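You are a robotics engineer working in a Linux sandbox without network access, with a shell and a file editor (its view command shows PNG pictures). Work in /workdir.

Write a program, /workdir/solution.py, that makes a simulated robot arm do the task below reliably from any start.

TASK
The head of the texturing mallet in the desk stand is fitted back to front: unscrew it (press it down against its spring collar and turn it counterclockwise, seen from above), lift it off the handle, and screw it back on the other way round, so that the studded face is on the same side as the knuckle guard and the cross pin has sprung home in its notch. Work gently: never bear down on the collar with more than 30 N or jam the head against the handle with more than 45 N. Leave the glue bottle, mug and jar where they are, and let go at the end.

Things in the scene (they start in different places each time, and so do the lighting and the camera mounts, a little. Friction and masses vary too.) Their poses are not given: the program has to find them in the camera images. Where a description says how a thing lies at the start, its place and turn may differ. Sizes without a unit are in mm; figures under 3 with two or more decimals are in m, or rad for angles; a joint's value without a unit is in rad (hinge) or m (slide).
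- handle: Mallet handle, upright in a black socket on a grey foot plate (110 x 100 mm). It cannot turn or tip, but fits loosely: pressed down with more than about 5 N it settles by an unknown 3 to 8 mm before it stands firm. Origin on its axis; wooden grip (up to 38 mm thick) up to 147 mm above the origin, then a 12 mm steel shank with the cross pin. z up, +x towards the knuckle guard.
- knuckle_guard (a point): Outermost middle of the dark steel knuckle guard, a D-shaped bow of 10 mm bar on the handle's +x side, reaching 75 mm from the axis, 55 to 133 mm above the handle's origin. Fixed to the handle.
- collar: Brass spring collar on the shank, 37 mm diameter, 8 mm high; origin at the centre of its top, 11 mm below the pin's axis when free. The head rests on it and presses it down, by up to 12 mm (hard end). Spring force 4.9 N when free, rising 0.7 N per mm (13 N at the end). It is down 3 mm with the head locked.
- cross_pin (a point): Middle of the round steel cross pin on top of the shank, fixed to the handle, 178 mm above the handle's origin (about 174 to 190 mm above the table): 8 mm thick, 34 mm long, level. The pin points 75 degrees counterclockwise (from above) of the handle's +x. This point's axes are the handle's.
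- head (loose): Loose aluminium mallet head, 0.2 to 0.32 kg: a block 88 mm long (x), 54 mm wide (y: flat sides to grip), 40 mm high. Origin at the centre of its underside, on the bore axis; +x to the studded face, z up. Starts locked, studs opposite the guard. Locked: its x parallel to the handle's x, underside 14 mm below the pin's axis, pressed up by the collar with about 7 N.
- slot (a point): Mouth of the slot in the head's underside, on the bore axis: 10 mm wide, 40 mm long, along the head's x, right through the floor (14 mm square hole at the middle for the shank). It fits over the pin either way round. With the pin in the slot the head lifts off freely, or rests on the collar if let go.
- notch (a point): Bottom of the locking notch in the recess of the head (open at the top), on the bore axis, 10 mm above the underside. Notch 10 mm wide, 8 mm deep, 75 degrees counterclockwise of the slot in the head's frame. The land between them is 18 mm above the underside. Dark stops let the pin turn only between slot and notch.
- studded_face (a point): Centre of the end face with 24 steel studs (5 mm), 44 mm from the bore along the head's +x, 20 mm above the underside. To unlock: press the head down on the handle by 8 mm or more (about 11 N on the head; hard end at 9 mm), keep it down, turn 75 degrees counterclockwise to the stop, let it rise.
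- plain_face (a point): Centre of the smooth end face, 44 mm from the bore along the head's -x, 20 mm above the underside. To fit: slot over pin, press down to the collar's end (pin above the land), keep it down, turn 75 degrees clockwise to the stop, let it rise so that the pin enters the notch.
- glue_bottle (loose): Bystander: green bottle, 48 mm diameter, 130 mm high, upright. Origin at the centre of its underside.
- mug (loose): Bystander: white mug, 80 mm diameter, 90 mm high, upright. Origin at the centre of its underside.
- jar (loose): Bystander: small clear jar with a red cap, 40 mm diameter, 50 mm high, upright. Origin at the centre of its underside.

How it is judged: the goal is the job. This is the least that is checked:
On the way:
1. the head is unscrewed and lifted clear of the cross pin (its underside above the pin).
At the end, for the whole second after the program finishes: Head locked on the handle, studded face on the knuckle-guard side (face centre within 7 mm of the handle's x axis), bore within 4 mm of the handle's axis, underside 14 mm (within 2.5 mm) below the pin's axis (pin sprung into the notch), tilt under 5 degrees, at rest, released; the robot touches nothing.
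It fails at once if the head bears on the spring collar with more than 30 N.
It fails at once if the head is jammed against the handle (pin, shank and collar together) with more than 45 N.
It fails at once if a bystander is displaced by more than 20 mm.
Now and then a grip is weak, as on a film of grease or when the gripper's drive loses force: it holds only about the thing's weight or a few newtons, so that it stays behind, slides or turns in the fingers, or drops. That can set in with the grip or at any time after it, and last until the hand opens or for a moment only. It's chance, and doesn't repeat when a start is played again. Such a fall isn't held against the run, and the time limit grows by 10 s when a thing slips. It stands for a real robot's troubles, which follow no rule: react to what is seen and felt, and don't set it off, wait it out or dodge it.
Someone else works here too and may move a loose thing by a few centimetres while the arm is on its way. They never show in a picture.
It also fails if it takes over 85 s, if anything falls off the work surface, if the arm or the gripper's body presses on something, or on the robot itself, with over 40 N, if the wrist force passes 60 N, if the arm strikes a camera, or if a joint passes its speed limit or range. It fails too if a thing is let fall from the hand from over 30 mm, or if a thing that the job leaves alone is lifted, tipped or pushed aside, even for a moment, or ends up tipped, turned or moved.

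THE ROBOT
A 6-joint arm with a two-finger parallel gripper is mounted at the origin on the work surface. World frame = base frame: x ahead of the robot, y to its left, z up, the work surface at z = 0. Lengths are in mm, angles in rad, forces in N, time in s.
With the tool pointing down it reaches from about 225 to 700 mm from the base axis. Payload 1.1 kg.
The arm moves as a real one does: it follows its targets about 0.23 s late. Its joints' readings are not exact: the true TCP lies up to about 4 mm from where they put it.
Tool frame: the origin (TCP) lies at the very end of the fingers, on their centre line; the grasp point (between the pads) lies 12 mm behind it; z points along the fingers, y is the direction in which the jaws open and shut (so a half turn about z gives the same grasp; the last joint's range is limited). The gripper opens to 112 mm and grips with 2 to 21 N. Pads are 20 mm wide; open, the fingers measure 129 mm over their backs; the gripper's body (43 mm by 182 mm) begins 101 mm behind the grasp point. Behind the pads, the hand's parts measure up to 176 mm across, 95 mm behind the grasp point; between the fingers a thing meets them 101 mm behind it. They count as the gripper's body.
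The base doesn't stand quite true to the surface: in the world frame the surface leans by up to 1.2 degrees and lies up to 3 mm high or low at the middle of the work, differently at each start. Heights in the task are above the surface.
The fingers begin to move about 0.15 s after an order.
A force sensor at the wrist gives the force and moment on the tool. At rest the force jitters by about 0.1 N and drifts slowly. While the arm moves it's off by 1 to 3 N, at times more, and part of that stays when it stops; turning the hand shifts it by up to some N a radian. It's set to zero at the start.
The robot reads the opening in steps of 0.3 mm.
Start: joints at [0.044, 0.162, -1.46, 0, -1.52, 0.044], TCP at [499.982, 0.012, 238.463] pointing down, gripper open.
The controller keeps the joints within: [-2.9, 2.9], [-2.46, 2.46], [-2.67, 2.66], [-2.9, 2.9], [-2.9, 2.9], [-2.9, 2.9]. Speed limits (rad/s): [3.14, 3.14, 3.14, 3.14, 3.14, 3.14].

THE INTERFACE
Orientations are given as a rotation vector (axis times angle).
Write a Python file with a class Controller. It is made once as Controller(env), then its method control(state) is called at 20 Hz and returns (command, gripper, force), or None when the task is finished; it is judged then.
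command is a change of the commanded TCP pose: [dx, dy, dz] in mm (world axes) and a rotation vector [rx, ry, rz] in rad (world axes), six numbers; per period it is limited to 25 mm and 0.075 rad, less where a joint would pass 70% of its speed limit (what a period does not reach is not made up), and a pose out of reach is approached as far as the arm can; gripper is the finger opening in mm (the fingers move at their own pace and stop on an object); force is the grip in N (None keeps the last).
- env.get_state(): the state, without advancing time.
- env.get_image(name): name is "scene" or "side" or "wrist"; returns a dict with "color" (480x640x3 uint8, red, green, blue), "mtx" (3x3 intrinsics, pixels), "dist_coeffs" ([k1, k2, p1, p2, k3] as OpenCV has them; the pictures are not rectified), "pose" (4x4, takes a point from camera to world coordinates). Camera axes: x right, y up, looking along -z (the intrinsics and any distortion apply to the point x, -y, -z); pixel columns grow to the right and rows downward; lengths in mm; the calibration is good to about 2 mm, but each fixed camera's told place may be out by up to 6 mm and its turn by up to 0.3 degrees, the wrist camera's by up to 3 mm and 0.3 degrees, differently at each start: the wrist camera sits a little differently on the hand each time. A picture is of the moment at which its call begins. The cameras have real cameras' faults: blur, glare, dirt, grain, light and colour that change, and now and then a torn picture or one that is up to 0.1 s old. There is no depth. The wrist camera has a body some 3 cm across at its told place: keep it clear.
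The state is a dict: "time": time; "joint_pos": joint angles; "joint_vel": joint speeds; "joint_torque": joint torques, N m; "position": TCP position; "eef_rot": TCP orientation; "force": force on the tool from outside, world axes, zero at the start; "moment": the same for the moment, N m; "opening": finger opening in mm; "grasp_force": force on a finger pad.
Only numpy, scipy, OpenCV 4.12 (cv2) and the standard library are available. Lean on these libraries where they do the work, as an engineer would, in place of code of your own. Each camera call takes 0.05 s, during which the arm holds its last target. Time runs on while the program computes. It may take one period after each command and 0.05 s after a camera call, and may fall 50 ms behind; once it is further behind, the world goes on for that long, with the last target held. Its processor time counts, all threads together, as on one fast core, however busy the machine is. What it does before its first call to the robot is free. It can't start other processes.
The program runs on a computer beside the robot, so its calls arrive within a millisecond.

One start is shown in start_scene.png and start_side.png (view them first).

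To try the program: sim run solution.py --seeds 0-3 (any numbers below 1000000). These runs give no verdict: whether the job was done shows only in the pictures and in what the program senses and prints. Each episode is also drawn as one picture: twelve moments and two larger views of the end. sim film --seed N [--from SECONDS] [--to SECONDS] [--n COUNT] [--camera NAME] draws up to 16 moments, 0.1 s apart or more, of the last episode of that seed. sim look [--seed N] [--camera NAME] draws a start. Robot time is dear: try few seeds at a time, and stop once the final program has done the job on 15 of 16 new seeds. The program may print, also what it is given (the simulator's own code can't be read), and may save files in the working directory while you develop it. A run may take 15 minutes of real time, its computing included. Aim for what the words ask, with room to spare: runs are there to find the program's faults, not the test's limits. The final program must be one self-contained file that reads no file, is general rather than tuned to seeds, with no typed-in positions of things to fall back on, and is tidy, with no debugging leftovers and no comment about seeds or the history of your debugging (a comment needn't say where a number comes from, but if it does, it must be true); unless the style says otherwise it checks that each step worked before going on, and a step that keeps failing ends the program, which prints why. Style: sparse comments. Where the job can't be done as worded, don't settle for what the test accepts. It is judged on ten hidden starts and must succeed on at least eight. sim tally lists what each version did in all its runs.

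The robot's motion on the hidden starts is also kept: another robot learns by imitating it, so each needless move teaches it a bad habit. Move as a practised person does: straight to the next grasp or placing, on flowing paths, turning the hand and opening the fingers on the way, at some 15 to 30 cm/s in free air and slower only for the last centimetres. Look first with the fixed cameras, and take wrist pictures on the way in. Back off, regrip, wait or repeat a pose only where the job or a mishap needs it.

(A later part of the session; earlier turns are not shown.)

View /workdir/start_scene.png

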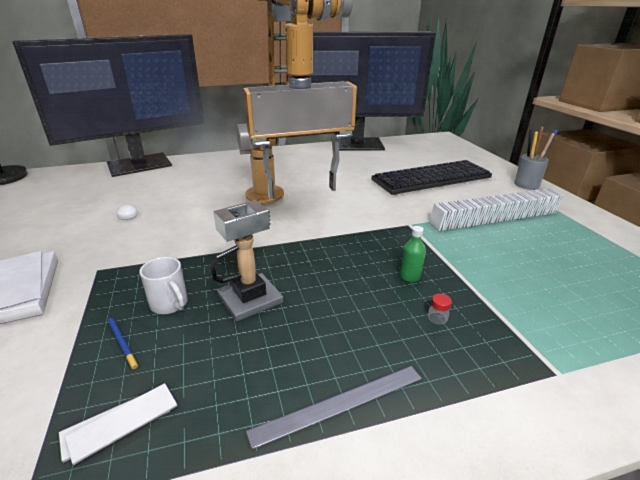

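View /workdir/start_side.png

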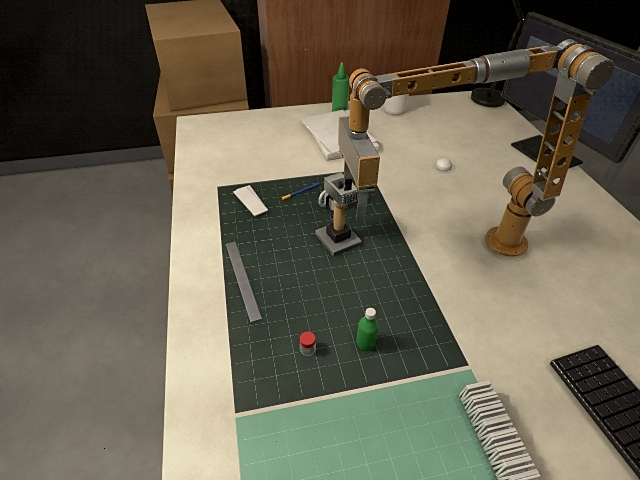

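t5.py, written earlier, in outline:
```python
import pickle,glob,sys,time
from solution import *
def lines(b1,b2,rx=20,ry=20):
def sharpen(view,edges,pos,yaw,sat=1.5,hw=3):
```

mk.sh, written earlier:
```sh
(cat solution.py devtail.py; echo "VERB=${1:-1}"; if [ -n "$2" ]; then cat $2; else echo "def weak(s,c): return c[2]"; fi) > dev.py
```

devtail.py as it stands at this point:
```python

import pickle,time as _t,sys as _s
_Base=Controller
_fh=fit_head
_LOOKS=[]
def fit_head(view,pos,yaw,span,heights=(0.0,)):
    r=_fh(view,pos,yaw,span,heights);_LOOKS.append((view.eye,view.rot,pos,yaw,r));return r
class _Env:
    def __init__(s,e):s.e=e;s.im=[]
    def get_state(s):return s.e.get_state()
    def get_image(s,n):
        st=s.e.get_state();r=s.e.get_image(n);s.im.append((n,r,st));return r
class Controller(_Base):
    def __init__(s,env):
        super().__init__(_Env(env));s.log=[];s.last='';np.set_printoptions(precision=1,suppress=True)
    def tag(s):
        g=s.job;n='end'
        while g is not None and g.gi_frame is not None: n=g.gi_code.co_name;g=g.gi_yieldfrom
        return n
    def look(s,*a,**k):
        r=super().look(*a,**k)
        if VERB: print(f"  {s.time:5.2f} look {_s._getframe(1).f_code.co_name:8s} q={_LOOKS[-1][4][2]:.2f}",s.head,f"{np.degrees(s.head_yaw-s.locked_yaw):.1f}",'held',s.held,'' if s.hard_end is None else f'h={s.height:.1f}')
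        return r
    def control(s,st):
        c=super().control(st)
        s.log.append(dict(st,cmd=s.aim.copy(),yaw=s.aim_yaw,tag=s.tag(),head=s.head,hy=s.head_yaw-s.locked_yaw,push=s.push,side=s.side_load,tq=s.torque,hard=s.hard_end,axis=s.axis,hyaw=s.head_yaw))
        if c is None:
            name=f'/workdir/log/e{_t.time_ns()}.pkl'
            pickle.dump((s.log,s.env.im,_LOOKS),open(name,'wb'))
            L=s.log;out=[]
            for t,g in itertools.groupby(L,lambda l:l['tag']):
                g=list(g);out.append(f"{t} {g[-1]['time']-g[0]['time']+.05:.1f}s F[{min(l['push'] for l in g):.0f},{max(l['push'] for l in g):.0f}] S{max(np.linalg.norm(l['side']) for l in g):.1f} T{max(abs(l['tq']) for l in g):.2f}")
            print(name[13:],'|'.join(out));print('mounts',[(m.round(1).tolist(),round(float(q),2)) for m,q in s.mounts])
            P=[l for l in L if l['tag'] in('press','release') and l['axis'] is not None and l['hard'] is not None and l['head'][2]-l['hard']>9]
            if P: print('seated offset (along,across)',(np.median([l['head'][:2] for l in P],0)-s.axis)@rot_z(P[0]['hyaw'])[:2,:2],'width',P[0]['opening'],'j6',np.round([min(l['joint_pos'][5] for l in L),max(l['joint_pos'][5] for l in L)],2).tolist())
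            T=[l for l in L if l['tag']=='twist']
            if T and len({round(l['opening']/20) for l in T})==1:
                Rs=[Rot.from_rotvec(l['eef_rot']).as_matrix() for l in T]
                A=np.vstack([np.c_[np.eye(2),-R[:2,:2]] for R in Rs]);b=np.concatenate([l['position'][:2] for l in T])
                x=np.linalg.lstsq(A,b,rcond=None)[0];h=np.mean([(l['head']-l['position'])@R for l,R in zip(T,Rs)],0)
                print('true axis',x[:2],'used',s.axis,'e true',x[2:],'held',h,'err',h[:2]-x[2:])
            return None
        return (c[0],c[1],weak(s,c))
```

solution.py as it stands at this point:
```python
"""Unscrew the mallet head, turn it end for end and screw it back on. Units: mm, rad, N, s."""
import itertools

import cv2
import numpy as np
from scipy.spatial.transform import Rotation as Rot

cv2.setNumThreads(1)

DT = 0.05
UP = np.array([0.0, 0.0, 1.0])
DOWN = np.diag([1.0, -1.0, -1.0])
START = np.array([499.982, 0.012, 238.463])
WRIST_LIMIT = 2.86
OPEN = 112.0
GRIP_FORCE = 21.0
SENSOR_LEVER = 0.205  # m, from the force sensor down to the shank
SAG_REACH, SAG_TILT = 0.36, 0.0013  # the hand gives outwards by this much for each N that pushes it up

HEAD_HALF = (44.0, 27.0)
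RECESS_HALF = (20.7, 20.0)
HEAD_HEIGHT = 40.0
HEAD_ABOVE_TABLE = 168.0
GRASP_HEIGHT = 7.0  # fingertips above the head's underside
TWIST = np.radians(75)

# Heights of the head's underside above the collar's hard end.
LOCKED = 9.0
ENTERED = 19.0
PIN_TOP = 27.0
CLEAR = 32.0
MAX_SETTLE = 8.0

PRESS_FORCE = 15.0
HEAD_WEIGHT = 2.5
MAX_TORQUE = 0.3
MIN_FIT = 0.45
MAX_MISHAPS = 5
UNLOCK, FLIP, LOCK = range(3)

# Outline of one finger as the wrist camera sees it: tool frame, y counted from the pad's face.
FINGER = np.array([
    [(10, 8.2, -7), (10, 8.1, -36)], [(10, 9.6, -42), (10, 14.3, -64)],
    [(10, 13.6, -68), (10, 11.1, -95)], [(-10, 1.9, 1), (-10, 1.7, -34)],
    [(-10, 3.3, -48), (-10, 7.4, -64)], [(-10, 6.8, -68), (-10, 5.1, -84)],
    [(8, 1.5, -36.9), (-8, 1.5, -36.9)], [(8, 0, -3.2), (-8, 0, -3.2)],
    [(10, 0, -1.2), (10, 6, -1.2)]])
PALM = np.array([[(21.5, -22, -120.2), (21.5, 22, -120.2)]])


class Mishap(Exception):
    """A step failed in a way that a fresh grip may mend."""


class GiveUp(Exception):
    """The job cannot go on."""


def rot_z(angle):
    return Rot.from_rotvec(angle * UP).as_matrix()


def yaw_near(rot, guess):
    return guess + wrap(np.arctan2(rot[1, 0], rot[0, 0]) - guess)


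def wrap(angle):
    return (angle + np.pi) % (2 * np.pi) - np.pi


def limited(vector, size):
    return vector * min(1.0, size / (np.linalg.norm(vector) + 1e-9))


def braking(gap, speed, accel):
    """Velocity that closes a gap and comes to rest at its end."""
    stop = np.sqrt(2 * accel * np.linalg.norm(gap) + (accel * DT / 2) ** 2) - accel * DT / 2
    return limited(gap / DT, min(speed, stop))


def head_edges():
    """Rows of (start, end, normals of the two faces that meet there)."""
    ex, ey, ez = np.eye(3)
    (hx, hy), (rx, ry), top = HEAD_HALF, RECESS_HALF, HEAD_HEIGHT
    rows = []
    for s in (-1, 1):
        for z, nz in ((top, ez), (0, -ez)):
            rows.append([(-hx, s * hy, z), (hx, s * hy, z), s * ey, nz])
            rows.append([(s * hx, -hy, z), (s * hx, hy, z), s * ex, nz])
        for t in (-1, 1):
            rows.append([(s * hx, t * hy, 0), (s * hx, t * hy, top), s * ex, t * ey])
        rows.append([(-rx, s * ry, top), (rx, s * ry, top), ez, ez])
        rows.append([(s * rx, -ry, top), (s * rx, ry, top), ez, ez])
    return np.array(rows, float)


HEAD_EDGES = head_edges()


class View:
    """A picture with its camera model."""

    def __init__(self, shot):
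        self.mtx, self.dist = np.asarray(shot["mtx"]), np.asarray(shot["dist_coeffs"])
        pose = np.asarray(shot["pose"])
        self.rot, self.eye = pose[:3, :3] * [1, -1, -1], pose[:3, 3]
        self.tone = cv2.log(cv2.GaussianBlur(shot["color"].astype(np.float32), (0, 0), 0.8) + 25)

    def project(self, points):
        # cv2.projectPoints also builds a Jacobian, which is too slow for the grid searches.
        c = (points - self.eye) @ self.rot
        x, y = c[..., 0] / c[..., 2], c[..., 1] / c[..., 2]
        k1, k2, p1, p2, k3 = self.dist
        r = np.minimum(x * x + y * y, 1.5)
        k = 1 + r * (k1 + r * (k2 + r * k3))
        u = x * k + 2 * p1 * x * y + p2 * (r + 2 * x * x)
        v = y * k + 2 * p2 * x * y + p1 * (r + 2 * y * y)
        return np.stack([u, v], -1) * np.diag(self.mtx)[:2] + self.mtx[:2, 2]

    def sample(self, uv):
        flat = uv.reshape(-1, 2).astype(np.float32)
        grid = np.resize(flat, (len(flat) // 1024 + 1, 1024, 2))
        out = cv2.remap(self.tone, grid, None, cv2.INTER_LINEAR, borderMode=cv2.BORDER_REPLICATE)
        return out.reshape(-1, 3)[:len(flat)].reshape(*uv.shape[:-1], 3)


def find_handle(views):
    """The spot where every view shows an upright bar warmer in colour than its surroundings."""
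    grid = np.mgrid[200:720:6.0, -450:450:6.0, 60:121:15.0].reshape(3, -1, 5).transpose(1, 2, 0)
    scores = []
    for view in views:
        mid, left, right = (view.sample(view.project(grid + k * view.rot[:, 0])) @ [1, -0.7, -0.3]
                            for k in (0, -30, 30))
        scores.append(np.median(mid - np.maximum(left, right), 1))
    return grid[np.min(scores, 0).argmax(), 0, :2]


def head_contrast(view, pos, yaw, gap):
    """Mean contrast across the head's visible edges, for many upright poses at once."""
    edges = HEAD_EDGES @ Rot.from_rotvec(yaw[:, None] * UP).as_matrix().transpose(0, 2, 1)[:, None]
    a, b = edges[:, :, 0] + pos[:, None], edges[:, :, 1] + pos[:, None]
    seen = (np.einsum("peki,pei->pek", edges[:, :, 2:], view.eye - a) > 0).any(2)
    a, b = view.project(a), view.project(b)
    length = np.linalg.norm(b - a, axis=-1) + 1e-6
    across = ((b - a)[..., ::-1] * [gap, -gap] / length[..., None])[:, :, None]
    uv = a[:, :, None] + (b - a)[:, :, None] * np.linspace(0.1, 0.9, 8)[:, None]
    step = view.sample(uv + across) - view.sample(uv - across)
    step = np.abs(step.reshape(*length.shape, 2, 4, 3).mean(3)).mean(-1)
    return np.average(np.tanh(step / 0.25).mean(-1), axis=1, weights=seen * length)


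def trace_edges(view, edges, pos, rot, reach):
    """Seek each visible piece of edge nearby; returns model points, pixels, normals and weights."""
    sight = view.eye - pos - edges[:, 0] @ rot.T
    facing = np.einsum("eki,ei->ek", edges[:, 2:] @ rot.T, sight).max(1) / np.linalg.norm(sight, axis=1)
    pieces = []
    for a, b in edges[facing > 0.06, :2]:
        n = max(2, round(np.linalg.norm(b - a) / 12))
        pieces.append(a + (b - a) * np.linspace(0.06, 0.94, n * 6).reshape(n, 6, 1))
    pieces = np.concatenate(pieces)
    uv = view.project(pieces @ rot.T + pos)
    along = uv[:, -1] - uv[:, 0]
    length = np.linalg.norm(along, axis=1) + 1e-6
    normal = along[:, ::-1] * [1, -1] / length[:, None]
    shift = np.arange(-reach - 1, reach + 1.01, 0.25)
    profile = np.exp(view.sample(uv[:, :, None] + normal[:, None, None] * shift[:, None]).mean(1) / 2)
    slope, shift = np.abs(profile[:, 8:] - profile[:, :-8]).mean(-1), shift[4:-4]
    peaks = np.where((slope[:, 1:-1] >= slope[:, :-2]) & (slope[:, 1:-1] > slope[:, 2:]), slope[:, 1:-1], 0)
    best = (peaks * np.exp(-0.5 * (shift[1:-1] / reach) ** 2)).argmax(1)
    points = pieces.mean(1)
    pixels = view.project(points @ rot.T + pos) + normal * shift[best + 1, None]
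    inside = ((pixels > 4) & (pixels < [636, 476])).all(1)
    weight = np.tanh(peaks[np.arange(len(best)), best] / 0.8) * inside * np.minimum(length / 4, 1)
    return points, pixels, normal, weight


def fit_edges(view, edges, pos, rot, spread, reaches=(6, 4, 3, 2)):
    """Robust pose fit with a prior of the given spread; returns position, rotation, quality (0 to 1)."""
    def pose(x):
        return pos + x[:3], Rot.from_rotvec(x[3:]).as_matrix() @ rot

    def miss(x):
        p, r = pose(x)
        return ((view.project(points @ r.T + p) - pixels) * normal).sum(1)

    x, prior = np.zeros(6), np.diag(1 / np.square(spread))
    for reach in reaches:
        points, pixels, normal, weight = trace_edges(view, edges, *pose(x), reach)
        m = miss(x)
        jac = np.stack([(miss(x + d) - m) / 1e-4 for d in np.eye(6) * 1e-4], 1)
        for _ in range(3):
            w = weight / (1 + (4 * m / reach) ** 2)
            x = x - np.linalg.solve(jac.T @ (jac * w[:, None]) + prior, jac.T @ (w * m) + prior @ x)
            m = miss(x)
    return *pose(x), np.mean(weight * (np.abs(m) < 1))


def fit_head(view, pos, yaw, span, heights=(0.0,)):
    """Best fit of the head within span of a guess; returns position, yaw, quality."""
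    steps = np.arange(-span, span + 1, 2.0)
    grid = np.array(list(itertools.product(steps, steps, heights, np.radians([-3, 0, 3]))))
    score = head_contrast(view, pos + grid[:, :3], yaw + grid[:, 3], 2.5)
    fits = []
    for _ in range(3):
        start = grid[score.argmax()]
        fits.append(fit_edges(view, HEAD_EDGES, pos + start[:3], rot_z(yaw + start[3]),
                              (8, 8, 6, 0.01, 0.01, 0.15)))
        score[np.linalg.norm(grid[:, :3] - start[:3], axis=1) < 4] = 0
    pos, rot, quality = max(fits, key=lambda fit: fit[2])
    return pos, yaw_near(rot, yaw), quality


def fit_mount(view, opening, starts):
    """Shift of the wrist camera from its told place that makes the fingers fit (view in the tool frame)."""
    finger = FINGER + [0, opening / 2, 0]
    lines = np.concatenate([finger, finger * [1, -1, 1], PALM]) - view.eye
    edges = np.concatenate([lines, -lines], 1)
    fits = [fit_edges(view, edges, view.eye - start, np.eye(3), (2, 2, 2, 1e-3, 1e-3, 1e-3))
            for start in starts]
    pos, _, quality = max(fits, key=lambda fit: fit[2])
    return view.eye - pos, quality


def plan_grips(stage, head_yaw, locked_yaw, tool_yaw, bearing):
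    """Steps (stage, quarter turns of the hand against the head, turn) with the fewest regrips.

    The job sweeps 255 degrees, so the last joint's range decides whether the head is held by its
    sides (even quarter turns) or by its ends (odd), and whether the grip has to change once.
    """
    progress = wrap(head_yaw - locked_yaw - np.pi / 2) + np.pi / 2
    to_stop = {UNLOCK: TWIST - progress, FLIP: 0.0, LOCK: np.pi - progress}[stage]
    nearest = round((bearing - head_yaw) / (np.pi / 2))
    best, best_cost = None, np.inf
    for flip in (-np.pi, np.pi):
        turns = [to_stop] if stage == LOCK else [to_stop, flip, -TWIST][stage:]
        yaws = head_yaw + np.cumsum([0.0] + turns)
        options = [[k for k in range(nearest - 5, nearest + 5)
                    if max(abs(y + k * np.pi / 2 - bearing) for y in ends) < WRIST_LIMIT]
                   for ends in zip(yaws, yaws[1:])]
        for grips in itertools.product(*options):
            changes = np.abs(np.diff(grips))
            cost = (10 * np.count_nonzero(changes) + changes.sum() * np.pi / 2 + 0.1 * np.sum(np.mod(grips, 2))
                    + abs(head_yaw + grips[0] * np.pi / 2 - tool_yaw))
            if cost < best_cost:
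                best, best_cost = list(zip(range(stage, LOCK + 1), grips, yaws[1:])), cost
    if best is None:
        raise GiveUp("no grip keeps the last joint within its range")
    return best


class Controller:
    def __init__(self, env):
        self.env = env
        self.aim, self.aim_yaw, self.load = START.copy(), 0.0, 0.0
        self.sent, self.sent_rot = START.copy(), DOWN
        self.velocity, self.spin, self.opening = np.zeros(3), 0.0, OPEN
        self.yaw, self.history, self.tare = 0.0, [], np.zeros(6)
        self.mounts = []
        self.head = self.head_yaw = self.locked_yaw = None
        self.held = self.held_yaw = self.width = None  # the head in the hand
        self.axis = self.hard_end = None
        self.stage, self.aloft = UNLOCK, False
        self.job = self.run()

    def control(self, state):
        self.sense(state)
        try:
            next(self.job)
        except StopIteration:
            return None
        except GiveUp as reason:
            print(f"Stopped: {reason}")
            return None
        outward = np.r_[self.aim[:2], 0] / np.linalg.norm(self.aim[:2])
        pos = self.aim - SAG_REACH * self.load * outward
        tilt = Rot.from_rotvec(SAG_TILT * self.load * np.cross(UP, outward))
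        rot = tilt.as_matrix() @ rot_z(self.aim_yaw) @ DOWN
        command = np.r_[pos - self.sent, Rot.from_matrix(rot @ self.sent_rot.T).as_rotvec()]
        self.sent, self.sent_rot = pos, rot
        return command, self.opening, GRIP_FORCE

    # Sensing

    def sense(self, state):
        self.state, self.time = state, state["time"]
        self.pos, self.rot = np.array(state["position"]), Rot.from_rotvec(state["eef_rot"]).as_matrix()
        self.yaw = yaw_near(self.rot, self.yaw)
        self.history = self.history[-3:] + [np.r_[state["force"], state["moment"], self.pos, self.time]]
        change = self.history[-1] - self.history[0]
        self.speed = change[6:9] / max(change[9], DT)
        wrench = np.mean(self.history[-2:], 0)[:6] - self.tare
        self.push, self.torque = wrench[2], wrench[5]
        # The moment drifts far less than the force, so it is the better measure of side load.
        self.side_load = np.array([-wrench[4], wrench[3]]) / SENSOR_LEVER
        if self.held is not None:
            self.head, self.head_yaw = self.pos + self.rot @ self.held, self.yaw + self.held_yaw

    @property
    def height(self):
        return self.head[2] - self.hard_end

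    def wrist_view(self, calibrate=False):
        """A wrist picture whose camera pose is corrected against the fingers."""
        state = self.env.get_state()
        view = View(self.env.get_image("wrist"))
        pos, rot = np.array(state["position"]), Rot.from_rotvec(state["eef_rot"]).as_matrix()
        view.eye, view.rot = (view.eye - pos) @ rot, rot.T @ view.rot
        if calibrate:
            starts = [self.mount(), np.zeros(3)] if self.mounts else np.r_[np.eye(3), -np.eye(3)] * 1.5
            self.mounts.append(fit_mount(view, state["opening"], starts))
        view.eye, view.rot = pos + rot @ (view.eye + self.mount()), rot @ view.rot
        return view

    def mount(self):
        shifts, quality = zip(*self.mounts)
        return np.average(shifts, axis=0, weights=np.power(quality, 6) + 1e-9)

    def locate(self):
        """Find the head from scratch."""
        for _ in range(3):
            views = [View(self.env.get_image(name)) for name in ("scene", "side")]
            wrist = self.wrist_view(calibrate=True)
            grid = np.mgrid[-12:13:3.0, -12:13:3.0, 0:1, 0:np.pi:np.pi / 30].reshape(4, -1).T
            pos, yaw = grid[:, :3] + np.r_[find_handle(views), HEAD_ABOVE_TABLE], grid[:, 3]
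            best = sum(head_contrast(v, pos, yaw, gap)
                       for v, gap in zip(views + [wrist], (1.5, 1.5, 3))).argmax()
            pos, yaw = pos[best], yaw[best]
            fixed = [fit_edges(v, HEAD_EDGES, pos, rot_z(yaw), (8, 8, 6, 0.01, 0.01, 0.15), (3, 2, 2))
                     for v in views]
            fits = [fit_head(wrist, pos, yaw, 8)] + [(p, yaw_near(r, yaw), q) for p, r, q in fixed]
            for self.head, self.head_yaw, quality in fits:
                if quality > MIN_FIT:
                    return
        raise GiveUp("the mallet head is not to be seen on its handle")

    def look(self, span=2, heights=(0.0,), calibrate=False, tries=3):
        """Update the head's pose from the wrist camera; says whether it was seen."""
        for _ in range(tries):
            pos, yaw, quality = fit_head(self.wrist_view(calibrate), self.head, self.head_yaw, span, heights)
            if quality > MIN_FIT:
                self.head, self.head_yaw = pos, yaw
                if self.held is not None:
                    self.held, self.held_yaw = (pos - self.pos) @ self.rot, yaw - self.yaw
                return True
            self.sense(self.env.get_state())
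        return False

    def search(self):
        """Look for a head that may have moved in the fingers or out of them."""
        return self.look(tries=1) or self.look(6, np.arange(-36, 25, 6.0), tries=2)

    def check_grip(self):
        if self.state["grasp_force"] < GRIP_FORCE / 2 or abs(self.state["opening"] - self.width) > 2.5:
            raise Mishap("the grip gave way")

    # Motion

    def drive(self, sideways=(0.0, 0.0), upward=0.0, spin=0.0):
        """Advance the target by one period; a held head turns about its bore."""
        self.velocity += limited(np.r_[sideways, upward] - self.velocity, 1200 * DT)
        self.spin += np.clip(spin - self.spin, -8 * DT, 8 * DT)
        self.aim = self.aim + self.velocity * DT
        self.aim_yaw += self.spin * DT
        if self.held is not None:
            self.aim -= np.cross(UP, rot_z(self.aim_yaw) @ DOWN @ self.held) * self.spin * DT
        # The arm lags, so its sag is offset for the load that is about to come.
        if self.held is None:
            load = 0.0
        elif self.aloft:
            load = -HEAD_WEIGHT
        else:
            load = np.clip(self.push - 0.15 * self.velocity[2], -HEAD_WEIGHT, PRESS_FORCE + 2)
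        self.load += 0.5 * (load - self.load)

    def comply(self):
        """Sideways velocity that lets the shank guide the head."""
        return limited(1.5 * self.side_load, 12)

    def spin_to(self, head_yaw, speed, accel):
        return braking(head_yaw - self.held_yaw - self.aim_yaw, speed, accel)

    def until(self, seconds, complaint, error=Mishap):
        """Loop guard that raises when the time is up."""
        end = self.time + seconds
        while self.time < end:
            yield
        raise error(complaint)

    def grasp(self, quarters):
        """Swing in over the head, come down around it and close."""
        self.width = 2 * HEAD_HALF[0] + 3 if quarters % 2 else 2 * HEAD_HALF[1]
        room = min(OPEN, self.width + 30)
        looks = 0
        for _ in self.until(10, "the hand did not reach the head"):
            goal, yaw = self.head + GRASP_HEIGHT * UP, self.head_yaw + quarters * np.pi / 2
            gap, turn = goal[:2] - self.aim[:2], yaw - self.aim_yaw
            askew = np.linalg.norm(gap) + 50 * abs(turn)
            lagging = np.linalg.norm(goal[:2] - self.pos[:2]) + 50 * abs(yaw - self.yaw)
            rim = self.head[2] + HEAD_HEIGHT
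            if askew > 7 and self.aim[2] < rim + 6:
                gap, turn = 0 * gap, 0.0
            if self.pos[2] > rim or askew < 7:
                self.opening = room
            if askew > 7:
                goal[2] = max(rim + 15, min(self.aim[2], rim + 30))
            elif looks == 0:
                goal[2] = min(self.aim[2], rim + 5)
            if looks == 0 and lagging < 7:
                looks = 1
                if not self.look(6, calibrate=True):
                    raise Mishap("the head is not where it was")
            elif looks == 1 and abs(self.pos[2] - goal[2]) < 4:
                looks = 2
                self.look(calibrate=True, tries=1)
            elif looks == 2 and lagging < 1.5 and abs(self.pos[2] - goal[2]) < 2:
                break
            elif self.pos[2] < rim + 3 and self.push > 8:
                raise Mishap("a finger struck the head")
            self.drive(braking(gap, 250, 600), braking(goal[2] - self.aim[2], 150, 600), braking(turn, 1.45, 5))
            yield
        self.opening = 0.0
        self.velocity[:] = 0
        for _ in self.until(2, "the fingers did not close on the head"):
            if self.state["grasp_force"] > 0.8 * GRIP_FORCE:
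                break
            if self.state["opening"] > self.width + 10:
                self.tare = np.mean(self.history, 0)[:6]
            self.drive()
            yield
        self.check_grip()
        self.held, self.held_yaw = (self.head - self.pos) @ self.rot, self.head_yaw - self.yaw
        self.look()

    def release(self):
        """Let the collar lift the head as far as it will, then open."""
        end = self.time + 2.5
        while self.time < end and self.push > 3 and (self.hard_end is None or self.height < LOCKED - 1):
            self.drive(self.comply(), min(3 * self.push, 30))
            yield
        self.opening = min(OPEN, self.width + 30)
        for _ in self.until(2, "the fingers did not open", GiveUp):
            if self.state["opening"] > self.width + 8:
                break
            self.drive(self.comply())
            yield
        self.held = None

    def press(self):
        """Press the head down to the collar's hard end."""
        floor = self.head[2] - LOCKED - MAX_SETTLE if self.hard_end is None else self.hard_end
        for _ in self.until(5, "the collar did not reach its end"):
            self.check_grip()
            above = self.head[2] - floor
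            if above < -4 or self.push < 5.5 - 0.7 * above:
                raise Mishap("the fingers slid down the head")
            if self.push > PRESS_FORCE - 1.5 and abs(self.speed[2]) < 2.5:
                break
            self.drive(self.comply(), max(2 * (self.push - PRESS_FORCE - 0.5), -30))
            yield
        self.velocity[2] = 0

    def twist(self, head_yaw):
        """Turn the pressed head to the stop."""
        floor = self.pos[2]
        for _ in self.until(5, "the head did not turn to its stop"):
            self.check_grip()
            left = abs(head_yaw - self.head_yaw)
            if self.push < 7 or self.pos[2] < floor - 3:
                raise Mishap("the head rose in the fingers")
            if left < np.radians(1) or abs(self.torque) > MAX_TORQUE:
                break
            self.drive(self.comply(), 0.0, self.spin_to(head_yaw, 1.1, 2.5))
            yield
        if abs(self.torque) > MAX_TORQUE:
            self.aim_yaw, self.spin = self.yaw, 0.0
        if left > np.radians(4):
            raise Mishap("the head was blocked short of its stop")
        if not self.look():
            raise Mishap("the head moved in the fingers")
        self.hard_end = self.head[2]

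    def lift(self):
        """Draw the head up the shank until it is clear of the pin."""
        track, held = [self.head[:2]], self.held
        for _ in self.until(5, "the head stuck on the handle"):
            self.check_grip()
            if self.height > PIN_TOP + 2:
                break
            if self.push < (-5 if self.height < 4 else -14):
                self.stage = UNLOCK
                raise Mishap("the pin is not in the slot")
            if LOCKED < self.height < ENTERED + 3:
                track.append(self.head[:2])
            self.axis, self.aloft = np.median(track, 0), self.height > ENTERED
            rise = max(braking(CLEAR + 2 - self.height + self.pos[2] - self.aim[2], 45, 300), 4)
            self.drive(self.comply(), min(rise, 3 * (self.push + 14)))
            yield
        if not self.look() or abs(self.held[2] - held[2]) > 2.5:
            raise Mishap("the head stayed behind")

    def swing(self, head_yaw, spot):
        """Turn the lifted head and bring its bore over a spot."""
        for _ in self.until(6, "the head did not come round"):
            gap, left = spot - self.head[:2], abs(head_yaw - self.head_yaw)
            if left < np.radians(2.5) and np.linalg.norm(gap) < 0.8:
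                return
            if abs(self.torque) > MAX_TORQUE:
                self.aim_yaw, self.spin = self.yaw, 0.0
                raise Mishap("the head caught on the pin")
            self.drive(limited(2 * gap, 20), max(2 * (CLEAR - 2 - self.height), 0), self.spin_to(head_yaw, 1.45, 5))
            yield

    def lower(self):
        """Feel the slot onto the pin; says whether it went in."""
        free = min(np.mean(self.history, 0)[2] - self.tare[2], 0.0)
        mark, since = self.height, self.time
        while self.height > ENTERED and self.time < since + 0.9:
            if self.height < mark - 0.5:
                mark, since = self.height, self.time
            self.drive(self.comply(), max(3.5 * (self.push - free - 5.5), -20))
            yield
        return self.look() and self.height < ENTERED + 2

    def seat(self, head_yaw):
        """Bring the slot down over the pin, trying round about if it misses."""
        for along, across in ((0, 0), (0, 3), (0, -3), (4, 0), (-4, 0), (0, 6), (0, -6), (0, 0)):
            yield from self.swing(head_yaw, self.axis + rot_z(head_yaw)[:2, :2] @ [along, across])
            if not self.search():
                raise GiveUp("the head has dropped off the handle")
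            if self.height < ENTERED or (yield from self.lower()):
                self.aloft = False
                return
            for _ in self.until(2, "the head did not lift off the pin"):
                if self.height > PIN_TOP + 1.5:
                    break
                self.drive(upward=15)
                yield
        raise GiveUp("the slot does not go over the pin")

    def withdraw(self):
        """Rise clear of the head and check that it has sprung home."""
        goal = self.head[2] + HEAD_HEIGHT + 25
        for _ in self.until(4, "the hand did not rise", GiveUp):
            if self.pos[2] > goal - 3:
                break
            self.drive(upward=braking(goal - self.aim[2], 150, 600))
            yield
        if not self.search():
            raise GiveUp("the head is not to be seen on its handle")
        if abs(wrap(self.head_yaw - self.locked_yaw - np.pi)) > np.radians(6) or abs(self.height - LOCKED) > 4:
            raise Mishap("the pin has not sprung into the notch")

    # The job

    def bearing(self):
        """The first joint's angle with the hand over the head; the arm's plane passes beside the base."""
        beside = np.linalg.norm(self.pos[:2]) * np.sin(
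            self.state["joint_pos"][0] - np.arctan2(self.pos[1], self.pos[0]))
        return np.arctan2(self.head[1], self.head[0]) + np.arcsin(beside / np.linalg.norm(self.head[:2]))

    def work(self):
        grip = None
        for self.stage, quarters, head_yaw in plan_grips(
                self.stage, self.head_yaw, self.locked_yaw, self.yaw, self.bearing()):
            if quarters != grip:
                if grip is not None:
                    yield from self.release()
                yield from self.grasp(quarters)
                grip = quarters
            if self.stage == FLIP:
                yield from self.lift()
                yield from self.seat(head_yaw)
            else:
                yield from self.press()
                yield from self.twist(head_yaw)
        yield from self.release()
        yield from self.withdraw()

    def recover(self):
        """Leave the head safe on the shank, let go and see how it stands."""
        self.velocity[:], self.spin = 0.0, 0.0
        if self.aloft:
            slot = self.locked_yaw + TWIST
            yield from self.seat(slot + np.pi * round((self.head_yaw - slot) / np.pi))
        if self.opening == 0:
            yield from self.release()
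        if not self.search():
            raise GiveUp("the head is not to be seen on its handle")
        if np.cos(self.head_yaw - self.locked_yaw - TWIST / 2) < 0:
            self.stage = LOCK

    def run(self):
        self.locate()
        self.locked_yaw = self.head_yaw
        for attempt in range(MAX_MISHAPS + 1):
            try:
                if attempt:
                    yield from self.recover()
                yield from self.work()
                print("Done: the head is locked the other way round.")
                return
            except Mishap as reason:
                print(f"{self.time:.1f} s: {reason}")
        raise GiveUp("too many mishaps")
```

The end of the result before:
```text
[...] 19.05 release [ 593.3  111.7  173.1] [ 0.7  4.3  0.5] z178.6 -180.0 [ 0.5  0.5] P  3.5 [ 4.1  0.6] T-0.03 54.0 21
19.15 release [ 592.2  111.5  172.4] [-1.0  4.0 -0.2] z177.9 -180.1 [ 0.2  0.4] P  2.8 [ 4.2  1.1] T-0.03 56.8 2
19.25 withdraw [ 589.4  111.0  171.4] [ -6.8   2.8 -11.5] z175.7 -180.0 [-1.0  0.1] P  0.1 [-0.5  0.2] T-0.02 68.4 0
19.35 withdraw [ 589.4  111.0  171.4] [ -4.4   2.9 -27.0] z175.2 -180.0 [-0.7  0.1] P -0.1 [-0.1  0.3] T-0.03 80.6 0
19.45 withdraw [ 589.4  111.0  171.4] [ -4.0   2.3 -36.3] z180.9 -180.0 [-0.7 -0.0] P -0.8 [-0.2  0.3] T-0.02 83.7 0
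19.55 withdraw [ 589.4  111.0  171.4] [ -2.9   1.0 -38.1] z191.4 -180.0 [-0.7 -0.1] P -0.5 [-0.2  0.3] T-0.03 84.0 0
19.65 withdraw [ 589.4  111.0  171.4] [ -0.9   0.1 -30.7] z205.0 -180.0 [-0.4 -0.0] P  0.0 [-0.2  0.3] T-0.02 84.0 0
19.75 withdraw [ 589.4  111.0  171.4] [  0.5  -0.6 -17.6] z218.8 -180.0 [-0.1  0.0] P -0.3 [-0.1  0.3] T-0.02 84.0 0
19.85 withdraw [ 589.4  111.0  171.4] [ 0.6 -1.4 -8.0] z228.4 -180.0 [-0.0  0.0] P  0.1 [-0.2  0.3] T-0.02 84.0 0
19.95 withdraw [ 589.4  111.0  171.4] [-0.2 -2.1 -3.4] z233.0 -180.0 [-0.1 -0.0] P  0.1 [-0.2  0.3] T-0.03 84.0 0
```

```bash
cd /workdir; python3 - <<'E'
s=open('solution.py').read()
def rep(a,b):
    global s
    assert s.count(a)==1,a
    s=s.replace(a,b)
def between(a,b,new):
    global s
    i=s.index(a);j=s.index(b,i)
    s=s[:i]+new+s[j:]
rep("0.36, 0.0013","0.44, 0.0014")
rep('''HEAD_HALF = (44.0, 27.0)
RECESS_HALF = (20.7, 20.0)
HEAD_HEIGHT = 40.0
''','''HEAD_HEIGHT = 40.0
GRIP_WIDTHS = (54.0, 91.0)  # across the sides, across the ends
OUTLINE = (43.3, 26.6, 39.5)  # half length, half width and height to the middle of the bevels
RECESS = (20.6, 20.1)
''')
rep("MIN_FIT = 0.45","MIN_FIT = 0.42")
rep("(hx, hy), (rx, ry), top = HEAD_HALF, RECESS_HALF, HEAD_HEIGHT","(hx, hy, top), (rx, ry) = OUTLINE, RECESS")
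rep("HEAD_EDGES = head_edges()\n","HEAD_EDGES = head_edges()\nHEAD_SPREAD = (8, 8, 6, 0.01, 0.01, 0.15)\n")
between("def find_handle","def head_contrast",'''def find_handles(views):
    """The likeliest spots where every view shows an upright bar warmer in colour than its surroundings."""
    grid = np.mgrid[200:720:6.0, -450:450:6.0, 60:121:15.0].reshape(3, -1, 5).transpose(1, 2, 0)
    scores = []
    for view in views:
        mid, left, right = (view.sample(view.project(grid + k * view.rot[:, 0])) @ [1, -0.7, -0.3]
                            for k in (0, -30, 30))
        scores.append(np.median(mid - np.maximum(left, right), 1))
    spots = grid[:, 0, :2]
    return spots[best_apart(spots, np.min(scores, 0), 30)]


def best_apart(points, score, distance):
    """Indices of the three best-scoring points that lie a distance apart."""
    chosen = []
    for _ in range(3):
        chosen.append(score.argmax())
        score = np.where(np.linalg.norm(points - points[chosen[-1]], axis=1) < distance, -np.inf, score)
    return chosen


''')
rep("spread, reaches=(6, 4, 3, 2)):","spread, reaches):")
rep("np.abs(m) < 1))","np.abs(m) < 1.3))")
between("def fit_head","def fit_mount",'''def fit_head(view, pos, yaw, span, heights):
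    """Best fit of the head around a guess; returns position, yaw, quality."""
    steps = np.arange(-span, span + 1, 2.0)
    grid = np.array(list(itertools.product(steps, steps, heights, np.radians([-3, 0, 3]))))
    score = head_contrast(view, pos + grid[:, :3], yaw + grid[:, 3], 2.5)
    fits = [fit_edges(view, HEAD_EDGES, pos + start[:3], rot_z(yaw + start[3]), HEAD_SPREAD, (6, 5, 5))
            for start in [np.zeros(4), *grid[best_apart(grid[:, :3], score, 4)]]]
    pos, rot, quality = max(fits, key=lambda fit: fit[2])
    return pos, yaw_near(rot, yaw), quality


''')
rep("(2, 2, 2, 1e-3, 1e-3, 1e-3))","(2, 2, 2, 1e-3, 1e-3, 1e-3), (6, 4, 3, 2))")
between("    progress = wrap(","        options =",'''    start = head_yaw - (wrap(head_yaw - locked_yaw - np.pi / 2) + np.pi / 2)
    nearest = round((bearing - head_yaw) / (np.pi / 2))
    best, best_cost = None, np.inf
    for flip in (np.pi,) if stage == LOCK else (np.pi, -np.pi):
        yaws = [head_yaw] + [start + TWIST, start + TWIST + flip, start + flip][stage:]
''')
rep("        self.axis = self.hard_end = None\n","        self.bore_spots, self.hard_end = [], None\n")
rep('''        command = np.r_[pos - self.sent, Rot.from_matrix(rot @ self.sent_rot.T).as_rotvec()]
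        self.sent, self.sent_rot = pos, rot
        return command,''','''        move, turn = limited(pos - self.sent, 24), limited(Rot.from_matrix(rot @ self.sent_rot.T).as_rotvec(), 0.074)
        self.sent, self.sent_rot = self.sent + move, Rot.from_rotvec(turn).as_matrix() @ self.sent_rot
        return np.r_[move, turn],''')
between("    def locate","    def check_grip",'''    def locate(self):
        """Find the head from scratch. Its two ends look alike here; later steps keep count of its turns."""
        grid = np.mgrid[-12:13:3.0, -12:13:3.0, 0:1, -np.pi / 2:np.pi / 2:np.pi / 30].reshape(4, -1).T
        for _ in range(3):
            views = [View(self.env.get_image(name)) for name in ("scene", "side")]
            wrist = self.wrist_view(calibrate=True)
            for spot in find_handles(views):
                pos, yaw = grid[:, :3] + np.r_[spot, HEAD_ABOVE_TABLE], grid[:, 3] + self.head_yaw
                best = sum(head_contrast(v, pos, yaw, gap)
                           for v, gap in zip(views + [wrist], (1.5, 1.5, 3))).argmax()
                pos, yaw = pos[best], yaw[best]
                fixed = [fit_edges(v, HEAD_EDGES, pos, rot_z(yaw), HEAD_SPREAD, (3, 2, 2)) for v in views]
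                fits = [fit_head(wrist, pos, yaw, 8, [0])] + [(p, yaw_near(r, yaw), q) for p, r, q in fixed]
                for pos, yaw, quality in fits:
                    if quality > MIN_FIT + 0.1:
                        self.head, self.head_yaw = pos, yaw
                        return
        raise GiveUp("the mallet head is not to be seen on its handle")

    def look(self, span=2, heights=SLIDES, calibrate=False):
        """Update the head's pose from the wrist camera; says whether it was seen."""
        for wider in (0, 2, 4):
            pos, yaw, quality = fit_head(self.wrist_view(calibrate), self.head, self.head_yaw, span + wider, heights)
            if quality > MIN_FIT:
                break
            self.sense(self.env.get_state())
        else:
            return False
        if self.held is not None:
            if np.linalg.norm(pos - self.head) < 3:
                pos, yaw = (pos + self.head) / 2, (yaw + self.head_yaw) / 2
            self.held, self.held_yaw = (pos - self.pos) @ self.rot, yaw - self.yaw
        self.head, self.head_yaw = pos, yaw
        return True

''')
rep("self.head = self.head_yaw = self.locked_yaw = None","self.head, self.head_yaw, self.locked_yaw = None, 0.0, None")
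rep("MAX_MISHAPS = 5\n","SLIDES = np.arange(-33, 25, 3.0)  # how far the head may have slid up or down between the fingers\nMAX_MISHAPS = 6\n")
between("        if self.held is None:\n            load","        self.load +=",'''        most = 0.0 if self.aloft else PRESS_FORCE + 2
        load = 0.0 if self.held is None else np.clip(self.push - 0.15 * self.velocity[2], -HEAD_WEIGHT, most)
''')
rep("self.width = 2 * HEAD_HALF[0] + 3 if quarters % 2 else 2 * HEAD_HALF[1]","self.width = GRIP_WIDTHS[quarters % 2]")
between("            if looks == 0 and lagging","            elif self.pos[2] < rim + 3",'''            if looks == 0 and lagging < 7:
                looks = 1
                if not self.look(6, [0], calibrate=True):
                    raise Mishap("the head is not where it was")
            elif looks == 1 and abs(self.pos[2] - goal[2]) < 4:
                looks = 2
                self.look(2, [0], calibrate=True)
            elif looks == 2 and lagging < 3 and abs(self.pos[2] - goal[2]) < 4:
                break
''')
rep('''            self.drive(braking(gap, 250, 600), braking(goal[2] - self.aim[2], 150, 600), braking(turn, 1.45, 5))
            yield
        self.opening = 0.0
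        self.velocity[:] = 0
''','''            self.drive(braking(gap, 250, 600), braking(goal[2] - self.aim[2], 150, 600), braking(turn, 1.45, 5))
            yield
        if not self.bore_spots:
            self.locked_yaw = self.head_yaw
        self.opening = 0.0
''')
rep('''self.head_yaw - self.yaw
        self.look()
''','''self.head_yaw - self.yaw
        self.look(4, [0])
        self.bore_spots.append(self.head[:2])
''')
rep("min(3 * self.push, 30))","min(3 * self.push + 5, 35))")
rep("if above < -4 or self.push < 5.5 - 0.7 * above:","if above < -7 or (above < 7 and self.push < 5.5 - 0.7 * above):")
between("    def twist","    def withdraw",'''    def twist(self, head_yaw):
        """Turn the head to the stop, keeping it pressed."""
        floor, track = self.pos[2], []
        for _ in self.until(5, "the head did not turn to its stop"):
            self.check_grip()
            track.append(self.head[:2])
            left = abs(head_yaw - self.head_yaw)
            if self.push < 7 or self.pos[2] < floor - 4:
                raise Mishap("the head rose in the fingers")
            if left < np.radians(1) or abs(self.torque) > MAX_TORQUE:
                break
            spin = self.spin_to(head_yaw, 1.1, 2.5) if self.push > 11 else 0.0
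            self.drive(self.comply(), min(2 * (self.push - PRESS_FORCE + 1.5), 0), spin)
            yield
        if abs(self.torque) > MAX_TORQUE:
            self.aim_yaw, self.spin = self.yaw, 0.0
        if left > np.radians(3):
            raise Mishap("the head was blocked short of its stop")
        self.look()
        if abs(head_yaw - self.head_yaw) > np.radians(3.5):
            raise Mishap("the head turned in the fingers")
        self.bore_spots.append(np.mean(track, 0))
        self.hard_end = self.head[2]

    def lift(self):
        """Draw the head up the shank until it is clear of the pin."""
        held = self.held
        for _ in self.until(5, "the head stuck on the handle"):
            self.check_grip()
            self.aloft = self.height > ENTERED
            if self.height > PIN_TOP + 2:
                break
            if self.push < (-6 if self.height < 4 else -13):
                self.stage = UNLOCK
                raise Mishap("the pin is not in the slot")
            rise = max(braking(CLEAR - self.height + self.pos[2] - self.aim[2], 45, 300), 4)
            self.drive(self.comply(), min(rise, 3 * (self.push + 15)))
            yield
        if not self.look() or abs(self.held[2] - held[2]) > 3:
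            raise Mishap("the head stayed behind")

    def swing(self, head_yaw, spot):
        """Turn the lifted head and bring its bore over a spot."""
        for _ in self.until(6, "the head did not come round"):
            gap = spot - (self.aim + rot_z(self.aim_yaw) @ DOWN @ self.held)[:2]
            if abs(head_yaw - self.head_yaw) < np.radians(2.5) and np.linalg.norm(gap) < 0.3:
                return
            if abs(self.torque) > MAX_TORQUE:
                raise Mishap("the head caught on the pin")
            self.drive(braking(gap, 20, 100), 0.0, self.spin_to(head_yaw, 1.45, 5))
            yield

    def lower(self, spot):
        """Feel the slot onto the pin; says whether it went in."""
        free = min(np.mean(self.history, 0)[2] - self.tare[2], 0.0)
        mark, since = self.height, self.time + 0.3
        while self.height > ENTERED and self.time < since + 0.7:
            if self.height < mark - 0.5:
                mark, since = self.height, self.time
            gap = spot - (self.aim + self.rot @ self.held)[:2]
            sideways = limited(5 * gap, 15) if self.height > PIN_TOP + 2 and self.push < free + 1.5 else self.comply()
            self.drive(sideways, max(3.5 * (self.push - free - 5.5), -20))
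            yield
        self.look()
        return self.height < ENTERED + 2

    def seat(self, head_yaw):
        """Bring the slot down over the pin, trying round about if it misses."""
        axis = np.mean(self.bore_spots, 0)
        for offset in ((0, 0), (3, 0), (-3, 0), (0, 3), (0, -3), (0, 6), (0, -6), (6, 0), (-6, 0)):
            spot = axis + rot_z(head_yaw)[:2, :2] @ offset
            yield from self.swing(head_yaw, spot)
            self.look()
            if self.height < ENTERED or (yield from self.lower(spot)):
                self.aloft = False
                return
            top = self.pos[2] + 4
            while self.aim[2] < top:
                self.drive(upward=25)
                yield
        raise GiveUp("the slot does not go over the pin")

''')
rep("        if not self.search():\n            raise GiveUp(\"the head is not to be seen on its handle\")\n        if abs(wrap","        if not self.look(4):\n            self.locate()\n        if abs(wrap")
between("    def recover","    def run",'''    def recover(self):
        """Leave the head safe on the shank, let go and see how it stands."""
        self.velocity[:], self.aim_yaw, self.spin = 0.0, self.yaw, 0.0
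        self.aim[2] = np.clip(self.aim[2], self.pos[2] - 8, self.pos[2] + 3)
        self.drive()
        yield
        if self.aloft and not (self.look() and self.height < ENTERED):
            slot = self.locked_yaw + TWIST
            yield from self.seat(slot + np.pi * round((self.head_yaw - slot) / np.pi))
        self.aloft = False
        if self.opening == 0:
            yield from self.release()
        if not self.look(4):
            self.locate()
        if not self.bore_spots:
            self.locked_yaw = self.head_yaw
        elif np.cos(self.head_yaw - self.locked_yaw - TWIST / 2) < 0:
            self.stage = LOCK

''')
open('solution.py','w').write(s)
s=open('devtail.py').read()
rep("axis=s.axis,","axis=np.mean(s.bore_spots[:2],0) if len(s.bore_spots)>1 else None,")
rep("            L=s.log;out=[]","            L=s.log;out=[];s.axis=L[-1]['axis']")
open('devtail.py','w').write(s)
E
cat > t9.py <<'E'
from t5 import *
# does the slide search recover a wrong starting height, and what does a wrong fit score?
for dz in (0,7,14,22,-15):
    err=[];qs=[];qw=[];t=time.process_time()
    for r in R:
        for v,(p,y,q),st,sh in r:
            if st['grasp_force']<5: continue
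            p2,y2,q2=fit_head(v,p+[0,0,dz],y,2,SLIDES);err.append(np.linalg.norm(p2-p));qs.append(q2)
            qw.append(fit_edges(v,HEAD_EDGES,p+[0,0,dz],rot_z(y),HEAD_SPREAD,(6,5,5))[2])
    print(dz,'maxerr',np.max(err).round(1),'q',np.min(qs).round(2),np.mean(qs).round(2),'single start q max/mean',np.max(qw).round(2),np.mean(qw).round(2),round((time.process_time()-t)/len(err),3))
E
python3 t9.py; sh mk.sh; sim run dev.py --seeds 6-9
```

```text
0 maxerr 2.8 q 0.63 0.71 single start q max/mean 0.81 0.7 0.031
7 maxerr 2.8 q 0.61 0.71 single start q max/mean 0.79 0.66 0.03
14 maxerr 3.5 q 0.62 0.71 single start q max/mean 0.62 0.34 0.032
22 maxerr 2.7 q 0.61 0.71 single start q max/mean 0.52 0.34 0.031
-15 maxerr 2.8 q 0.62 0.71 single start q max/mean 0.49 0.36 0.031
seed 6: ran (19.89 s, 0.24 s of it while the program computed)
  peaks (forces smoothed over 0.04 s; joint_speed as a share of its limit): {'wrist_N': 17.77, 'joint_speed': 0.47}
  printed:
       1.09 look grasp    q=0.81 [452.7  58.5 177.5] -0.7 held None 
       1.79 look grasp    q=0.73 [453.1  58.6 177.3] -0.3 held None 
       2.24 look grasp    q=0.69 [453.3  58.4 177.5] -0.0 held [0.4 0.9 7.1] 
       5.49 look twist    q=0.73 [453.4  60.2 162.1] 74.4 held [0.6 1.3 6.1] 
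       6.74 look lift     q=0.76 [451.9  65.  191.9] 75.6 held [0.5 1.3 5.8] h=29.8
       9.34 look seat     q=0.75 [453.4  61.  197.3] -102.6 held [0.6 1.3 5.6] h=35.2
      10.39 look lower    q=0.72 [453.4  58.3 180.6] -105.0 held [0.5 1.4 5.6] h=18.5
      12.39 look grasp    q=0.73 [453.3  58.5 172.3] -104.7 held None h=10.2
      13.14 look grasp    q=0.69 [453.3  58.5 171.2] -105.4 held None h=9.1
      13.69 look grasp    q=0.70 [453.5  58.5 172.1] -105.4 held [ 0.2 -0.1  7.4] h=9.9
      16.69 look twist    q=0.62 [452.2  56.7 161.3] -178.3 held [0.3 0.  6. ] h=-0.8
      18.54 look withdraw q=0.69 [451.6  58.1 171.4] -178.8 held None h=10.0
    Done: the head is locked the other way round.
    e1799224624293291245.pkl grasp 2.2s F[-0,2] S0.5 T0.02|press 1.6s F[0,13] S1.5 T0.01|twist 1.7s F[14,18] S1.8 T0.07|lift 1.3s F[-3,17] S1.8 T0.10|swing 2.6s F[-3,-1] S0.3 T0.05|lower 1.1s F[-3,-2] S0.4 T0.07|release 0.3s F[-2,-1] S0.4 T0.06|grasp 3.0s F[-1,1] S0.3 T0.06|press 1.3s F[0,13] S0.8 T0.01|twist 1.7s F[14,18] S1.4 T0.11|release 1.1s F[-3,17] S3.1 T0.12|withdraw 0.8s F[-1,0] S1.3 T0.04|end 0.1s F[0,0] S0.2 T0.04
    mounts [([-0.5, -0.2, 1.8], 0.76), ([-0.4, -0.3, 1.7], 0.84), ([-0.4, -0.2, 1.7], 0.8), ([-0.5, -0.1, 1.8], 0.77), ([-0.4, -0.2, 1.8], 0.83)]
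    seated offset (along,across) [-0.1  0.5] width 90.88 j6 [-1.45, 1.69]
seed 7: ran (17.38 s, 0.18 s of it while the program computed)
  peaks (forces smoothed over 0.04 s; joint_speed as a share of its limit): {'wrist_N': 17.18, 'joint_speed': 0.59}
  printed:
       1.58 look grasp    q=0.85 [545.1 167.  179. ] -0.3 held None 
       2.28 look grasp    q=0.77 [544.9 166.1 180. ] -0.3 held None 
       2.83 look grasp    q=0.83 [545.1 166.2 179.6] 0.1 held [1.  0.2 6.5] 
       5.98 look twist    q=0.84 [548.  166.1 165.5] 74.7 held [1.  0.2 6.7] 
       7.33 look lift     q=0.87 [551.2 171.7 194.4] 75.7 held [1.1 0.3 6.9] h=28.9
       9.93 look seat     q=0.81 [546.7 168.4 200.9] 253.1 held [0.9 0.2 6.8] h=35.5
      11.03 look lower    q=0.81 [546.1 166.7 184.2] 254.3 held [0.7 0.2 6.8] h=18.7
      14.13 look twist    q=0.72 [546.  169.7 165.5] 181.4 held [0.6 0.3 6.7] h=0.0
      16.03 look withdraw q=0.81 [544.9 168.5 174.7] 180.5 held None h=9.2
    Done: the head is locked the other way round.
    e1799224619194539617.pkl grasp 2.8s F[-1,1] S0.5 T0.02|press 1.4s F[0,13] S1.6 T0.01|twist 1.7s F[14,17] S2.9 T0.05|lift 1.3s F[-3,16] S1.4 T0.01|swing 2.6s F[-4,-2] S0.5 T0.02|lower 1.1s F[-3,-2] S3.0 T0.01|press 1.4s F[-2,13] S2.8 T0.03|twist 1.6s F[14,17] S1.8 T0.06|release 1.1s F[-1,15] S2.6 T0.08|withdraw 0.7s F[-1,0] S0.2 T0.02|end 0.1s F[0,0] S0.1 T0.02
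    mounts [([-0.6, 1.5, 0.2], 0.71), ([-0.6, 1.8, 0.3], 0.66), ([-0.3, 1.7, -0.0], 0.78)]
    seated offset (along,across) [ 0.1 -1.2] width 54.01599999999999 j6 [-2.7, 1.76]
    true axis [546.  167.3] used [545.8 165.7] e true [-1.  -0.7] held [0.9 0.2 6.6] err [1.9 0.9]
seed 8: ran (16.97 s, 0.17 s of it while the program computed)
  peaks (forces smoothed over 0.04 s; joint_speed as a share of its limit): {'wrist_N': 17.58, 'joint_speed': 0.47}
  printed:
       1.12 look grasp    q=0.86 [495.6  61.1 173.1] -0.0 held None 
       1.82 look grasp    q=0.59 [496.1  61.6 173.2] 0.1 held None 
       2.33 look grasp    q=0.66 [496.6  61.1 173.4] -0.3 held [0.3 2.  6.7] 
       5.58 look twist    q=0.81 [494.8  63.1 157.4] 73.9 held [0.2 1.7 6.7] 
       6.88 look lift     q=0.79 [492.8  70.5 187. ] 74.8 held [0.2 1.6 6.8] h=29.6
       9.47 look seat     q=0.76 [495.4  61.5 192.2] -103.1 held [-0.1  2.1  6.9] h=34.8
      10.47 look lower    q=0.75 [496.1  61.5 176.2] -105.1 held [-0.2  2.3  7. ] h=18.9
      13.72 look twist    q=0.74 [493.7  60.8 156.5] -179.3 held [-0.3  2.3  7.5] h=-0.8
      15.62 look withdraw q=0.89 [492.6  61.4 165.9] -181.4 held None h=9.3
    Done: the head is locked the other way round.
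    e1799224618138053503.pkl grasp 2.3s F[-1,1] S1.5 T0.01|press 1.6s F[1,13] S3.6 T0.04|twist 1.7s F[14,18] S2.2 T0.04|lift 1.3s F[-3,17] S2.6 T0.07|swing 2.6s F[-4,-1] S0.7 T0.05|lower 1.0s F[-3,-2] S0.0 T0.01|press 1.4s F[-3,13] S1.3 T0.01|twist 1.9s F[14,18] S2.0 T0.08|release 1.1s F[-3,17] S4.2 T0.08|withdraw 0.7s F[-1,1] S0.5 T0.05|end 0.1s F[0,0] S0.0 T0.05
    mounts [([0.0, 2.1, 0.4], 0.84), ([0.0, 2.0, 0.4], 0.7), ([-0.0, 1.9, 0.6], 0.74)]
    seated offset (along,across) [ 0.4 -0.2] width 90.88 j6 [-1.95, 2.49]
    true axis [495.6  61.3] used [496.3  61.7] e true [-1.1  1.8] held [0.  2.2 6.9] err [1.1 0.4]
seed 9: ran (17.44 s, 0.19 s of it while the program computed)
  peaks (forces smoothed over 0.04 s; joint_speed as a share of its limit): {'wrist_N': 16.85, 'joint_speed': 0.47}
  printed:
       1.34 look grasp    q=0.79 [636.6 -24.2 172.4] -0.6 held None 
       2.04 look grasp    q=0.70 [636.7 -24.1 172.8] -0.7 held None 
       2.54 look grasp    q=0.76 [636.8 -24.2 173. ] 0.1 held [0.1 0.8 6.4] 
       5.84 look twist    q=0.75 [635.  -24.1 157.1] 74.9 held [-0.   1.2  7. ] 
       7.29 look lift     q=0.80 [638.  -19.2 186.4] 75.8 held [-0.1  1.3  7.5] h=29.3
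       9.89 look seat     q=0.62 [636.5 -23.9 194. ] -101.9 held [-0.   1.5  7. ] h=36.9
      10.89 look lower    q=0.57 [637.2 -24.7 176.3] -104.0 held [0.2 1.6 6.6] h=19.2
      14.09 look twist    q=0.83 [634.3 -26.1 157.5] -178.7 held [0.2 1.9 6.7] h=0.4
      16.09 look withdraw q=0.84 [633.9 -25.6 167.8] -180.3 held None h=10.3
    Done: the head is locked the other way round.
    e1799224619772716799.pkl grasp 2.5s F[-0,2] S1.0 T0.02|press 1.5s F[1,13] S1.8 T0.01|twist 1.7s F[14,17] S1.0 T0.09|lift 1.4s F[-5,16] S2.0 T0.11|swing 2.6s F[-5,-2] S0.2 T0.03|lower 1.0s F[-4,-3] S0.3 T0.03|press 1.5s F[-3,13] S1.2 T0.03|twist 1.8s F[14,17] S1.1 T0.07|release 1.2s F[-1,17] S2.8 T0.05|withdraw 0.8s F[-1,0] S0.2 T0.02|end 0.1s F[-0,-0] S0.1 T0.01
    mounts [([-0.6, -0.4, 0.8], 0.81), ([-0.7, -0.5, 0.9], 0.6), ([-0.7, -0.3, 0.9], 0.64)]
    seated offset (along,across) [0.2 1.1] width 90.88 j6 [-2.13, 2.32]
    true axis [635.7 -25.1] used [636.  -24.1] e true [-1.1  1.4] held [0.2 1.2 6.5] err [ 1.3 -0.2]
seed 6 drawn, picture: /workdir/pics/film_22_6.png
seed 7 drawn, picture: /workdir/pics/film_22_7.png
seed 8 drawn, picture: /workdir/pics/film_22_8.png
seed 9 drawn, picture: /workdir/pics/film_22_9.png
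4 run
```

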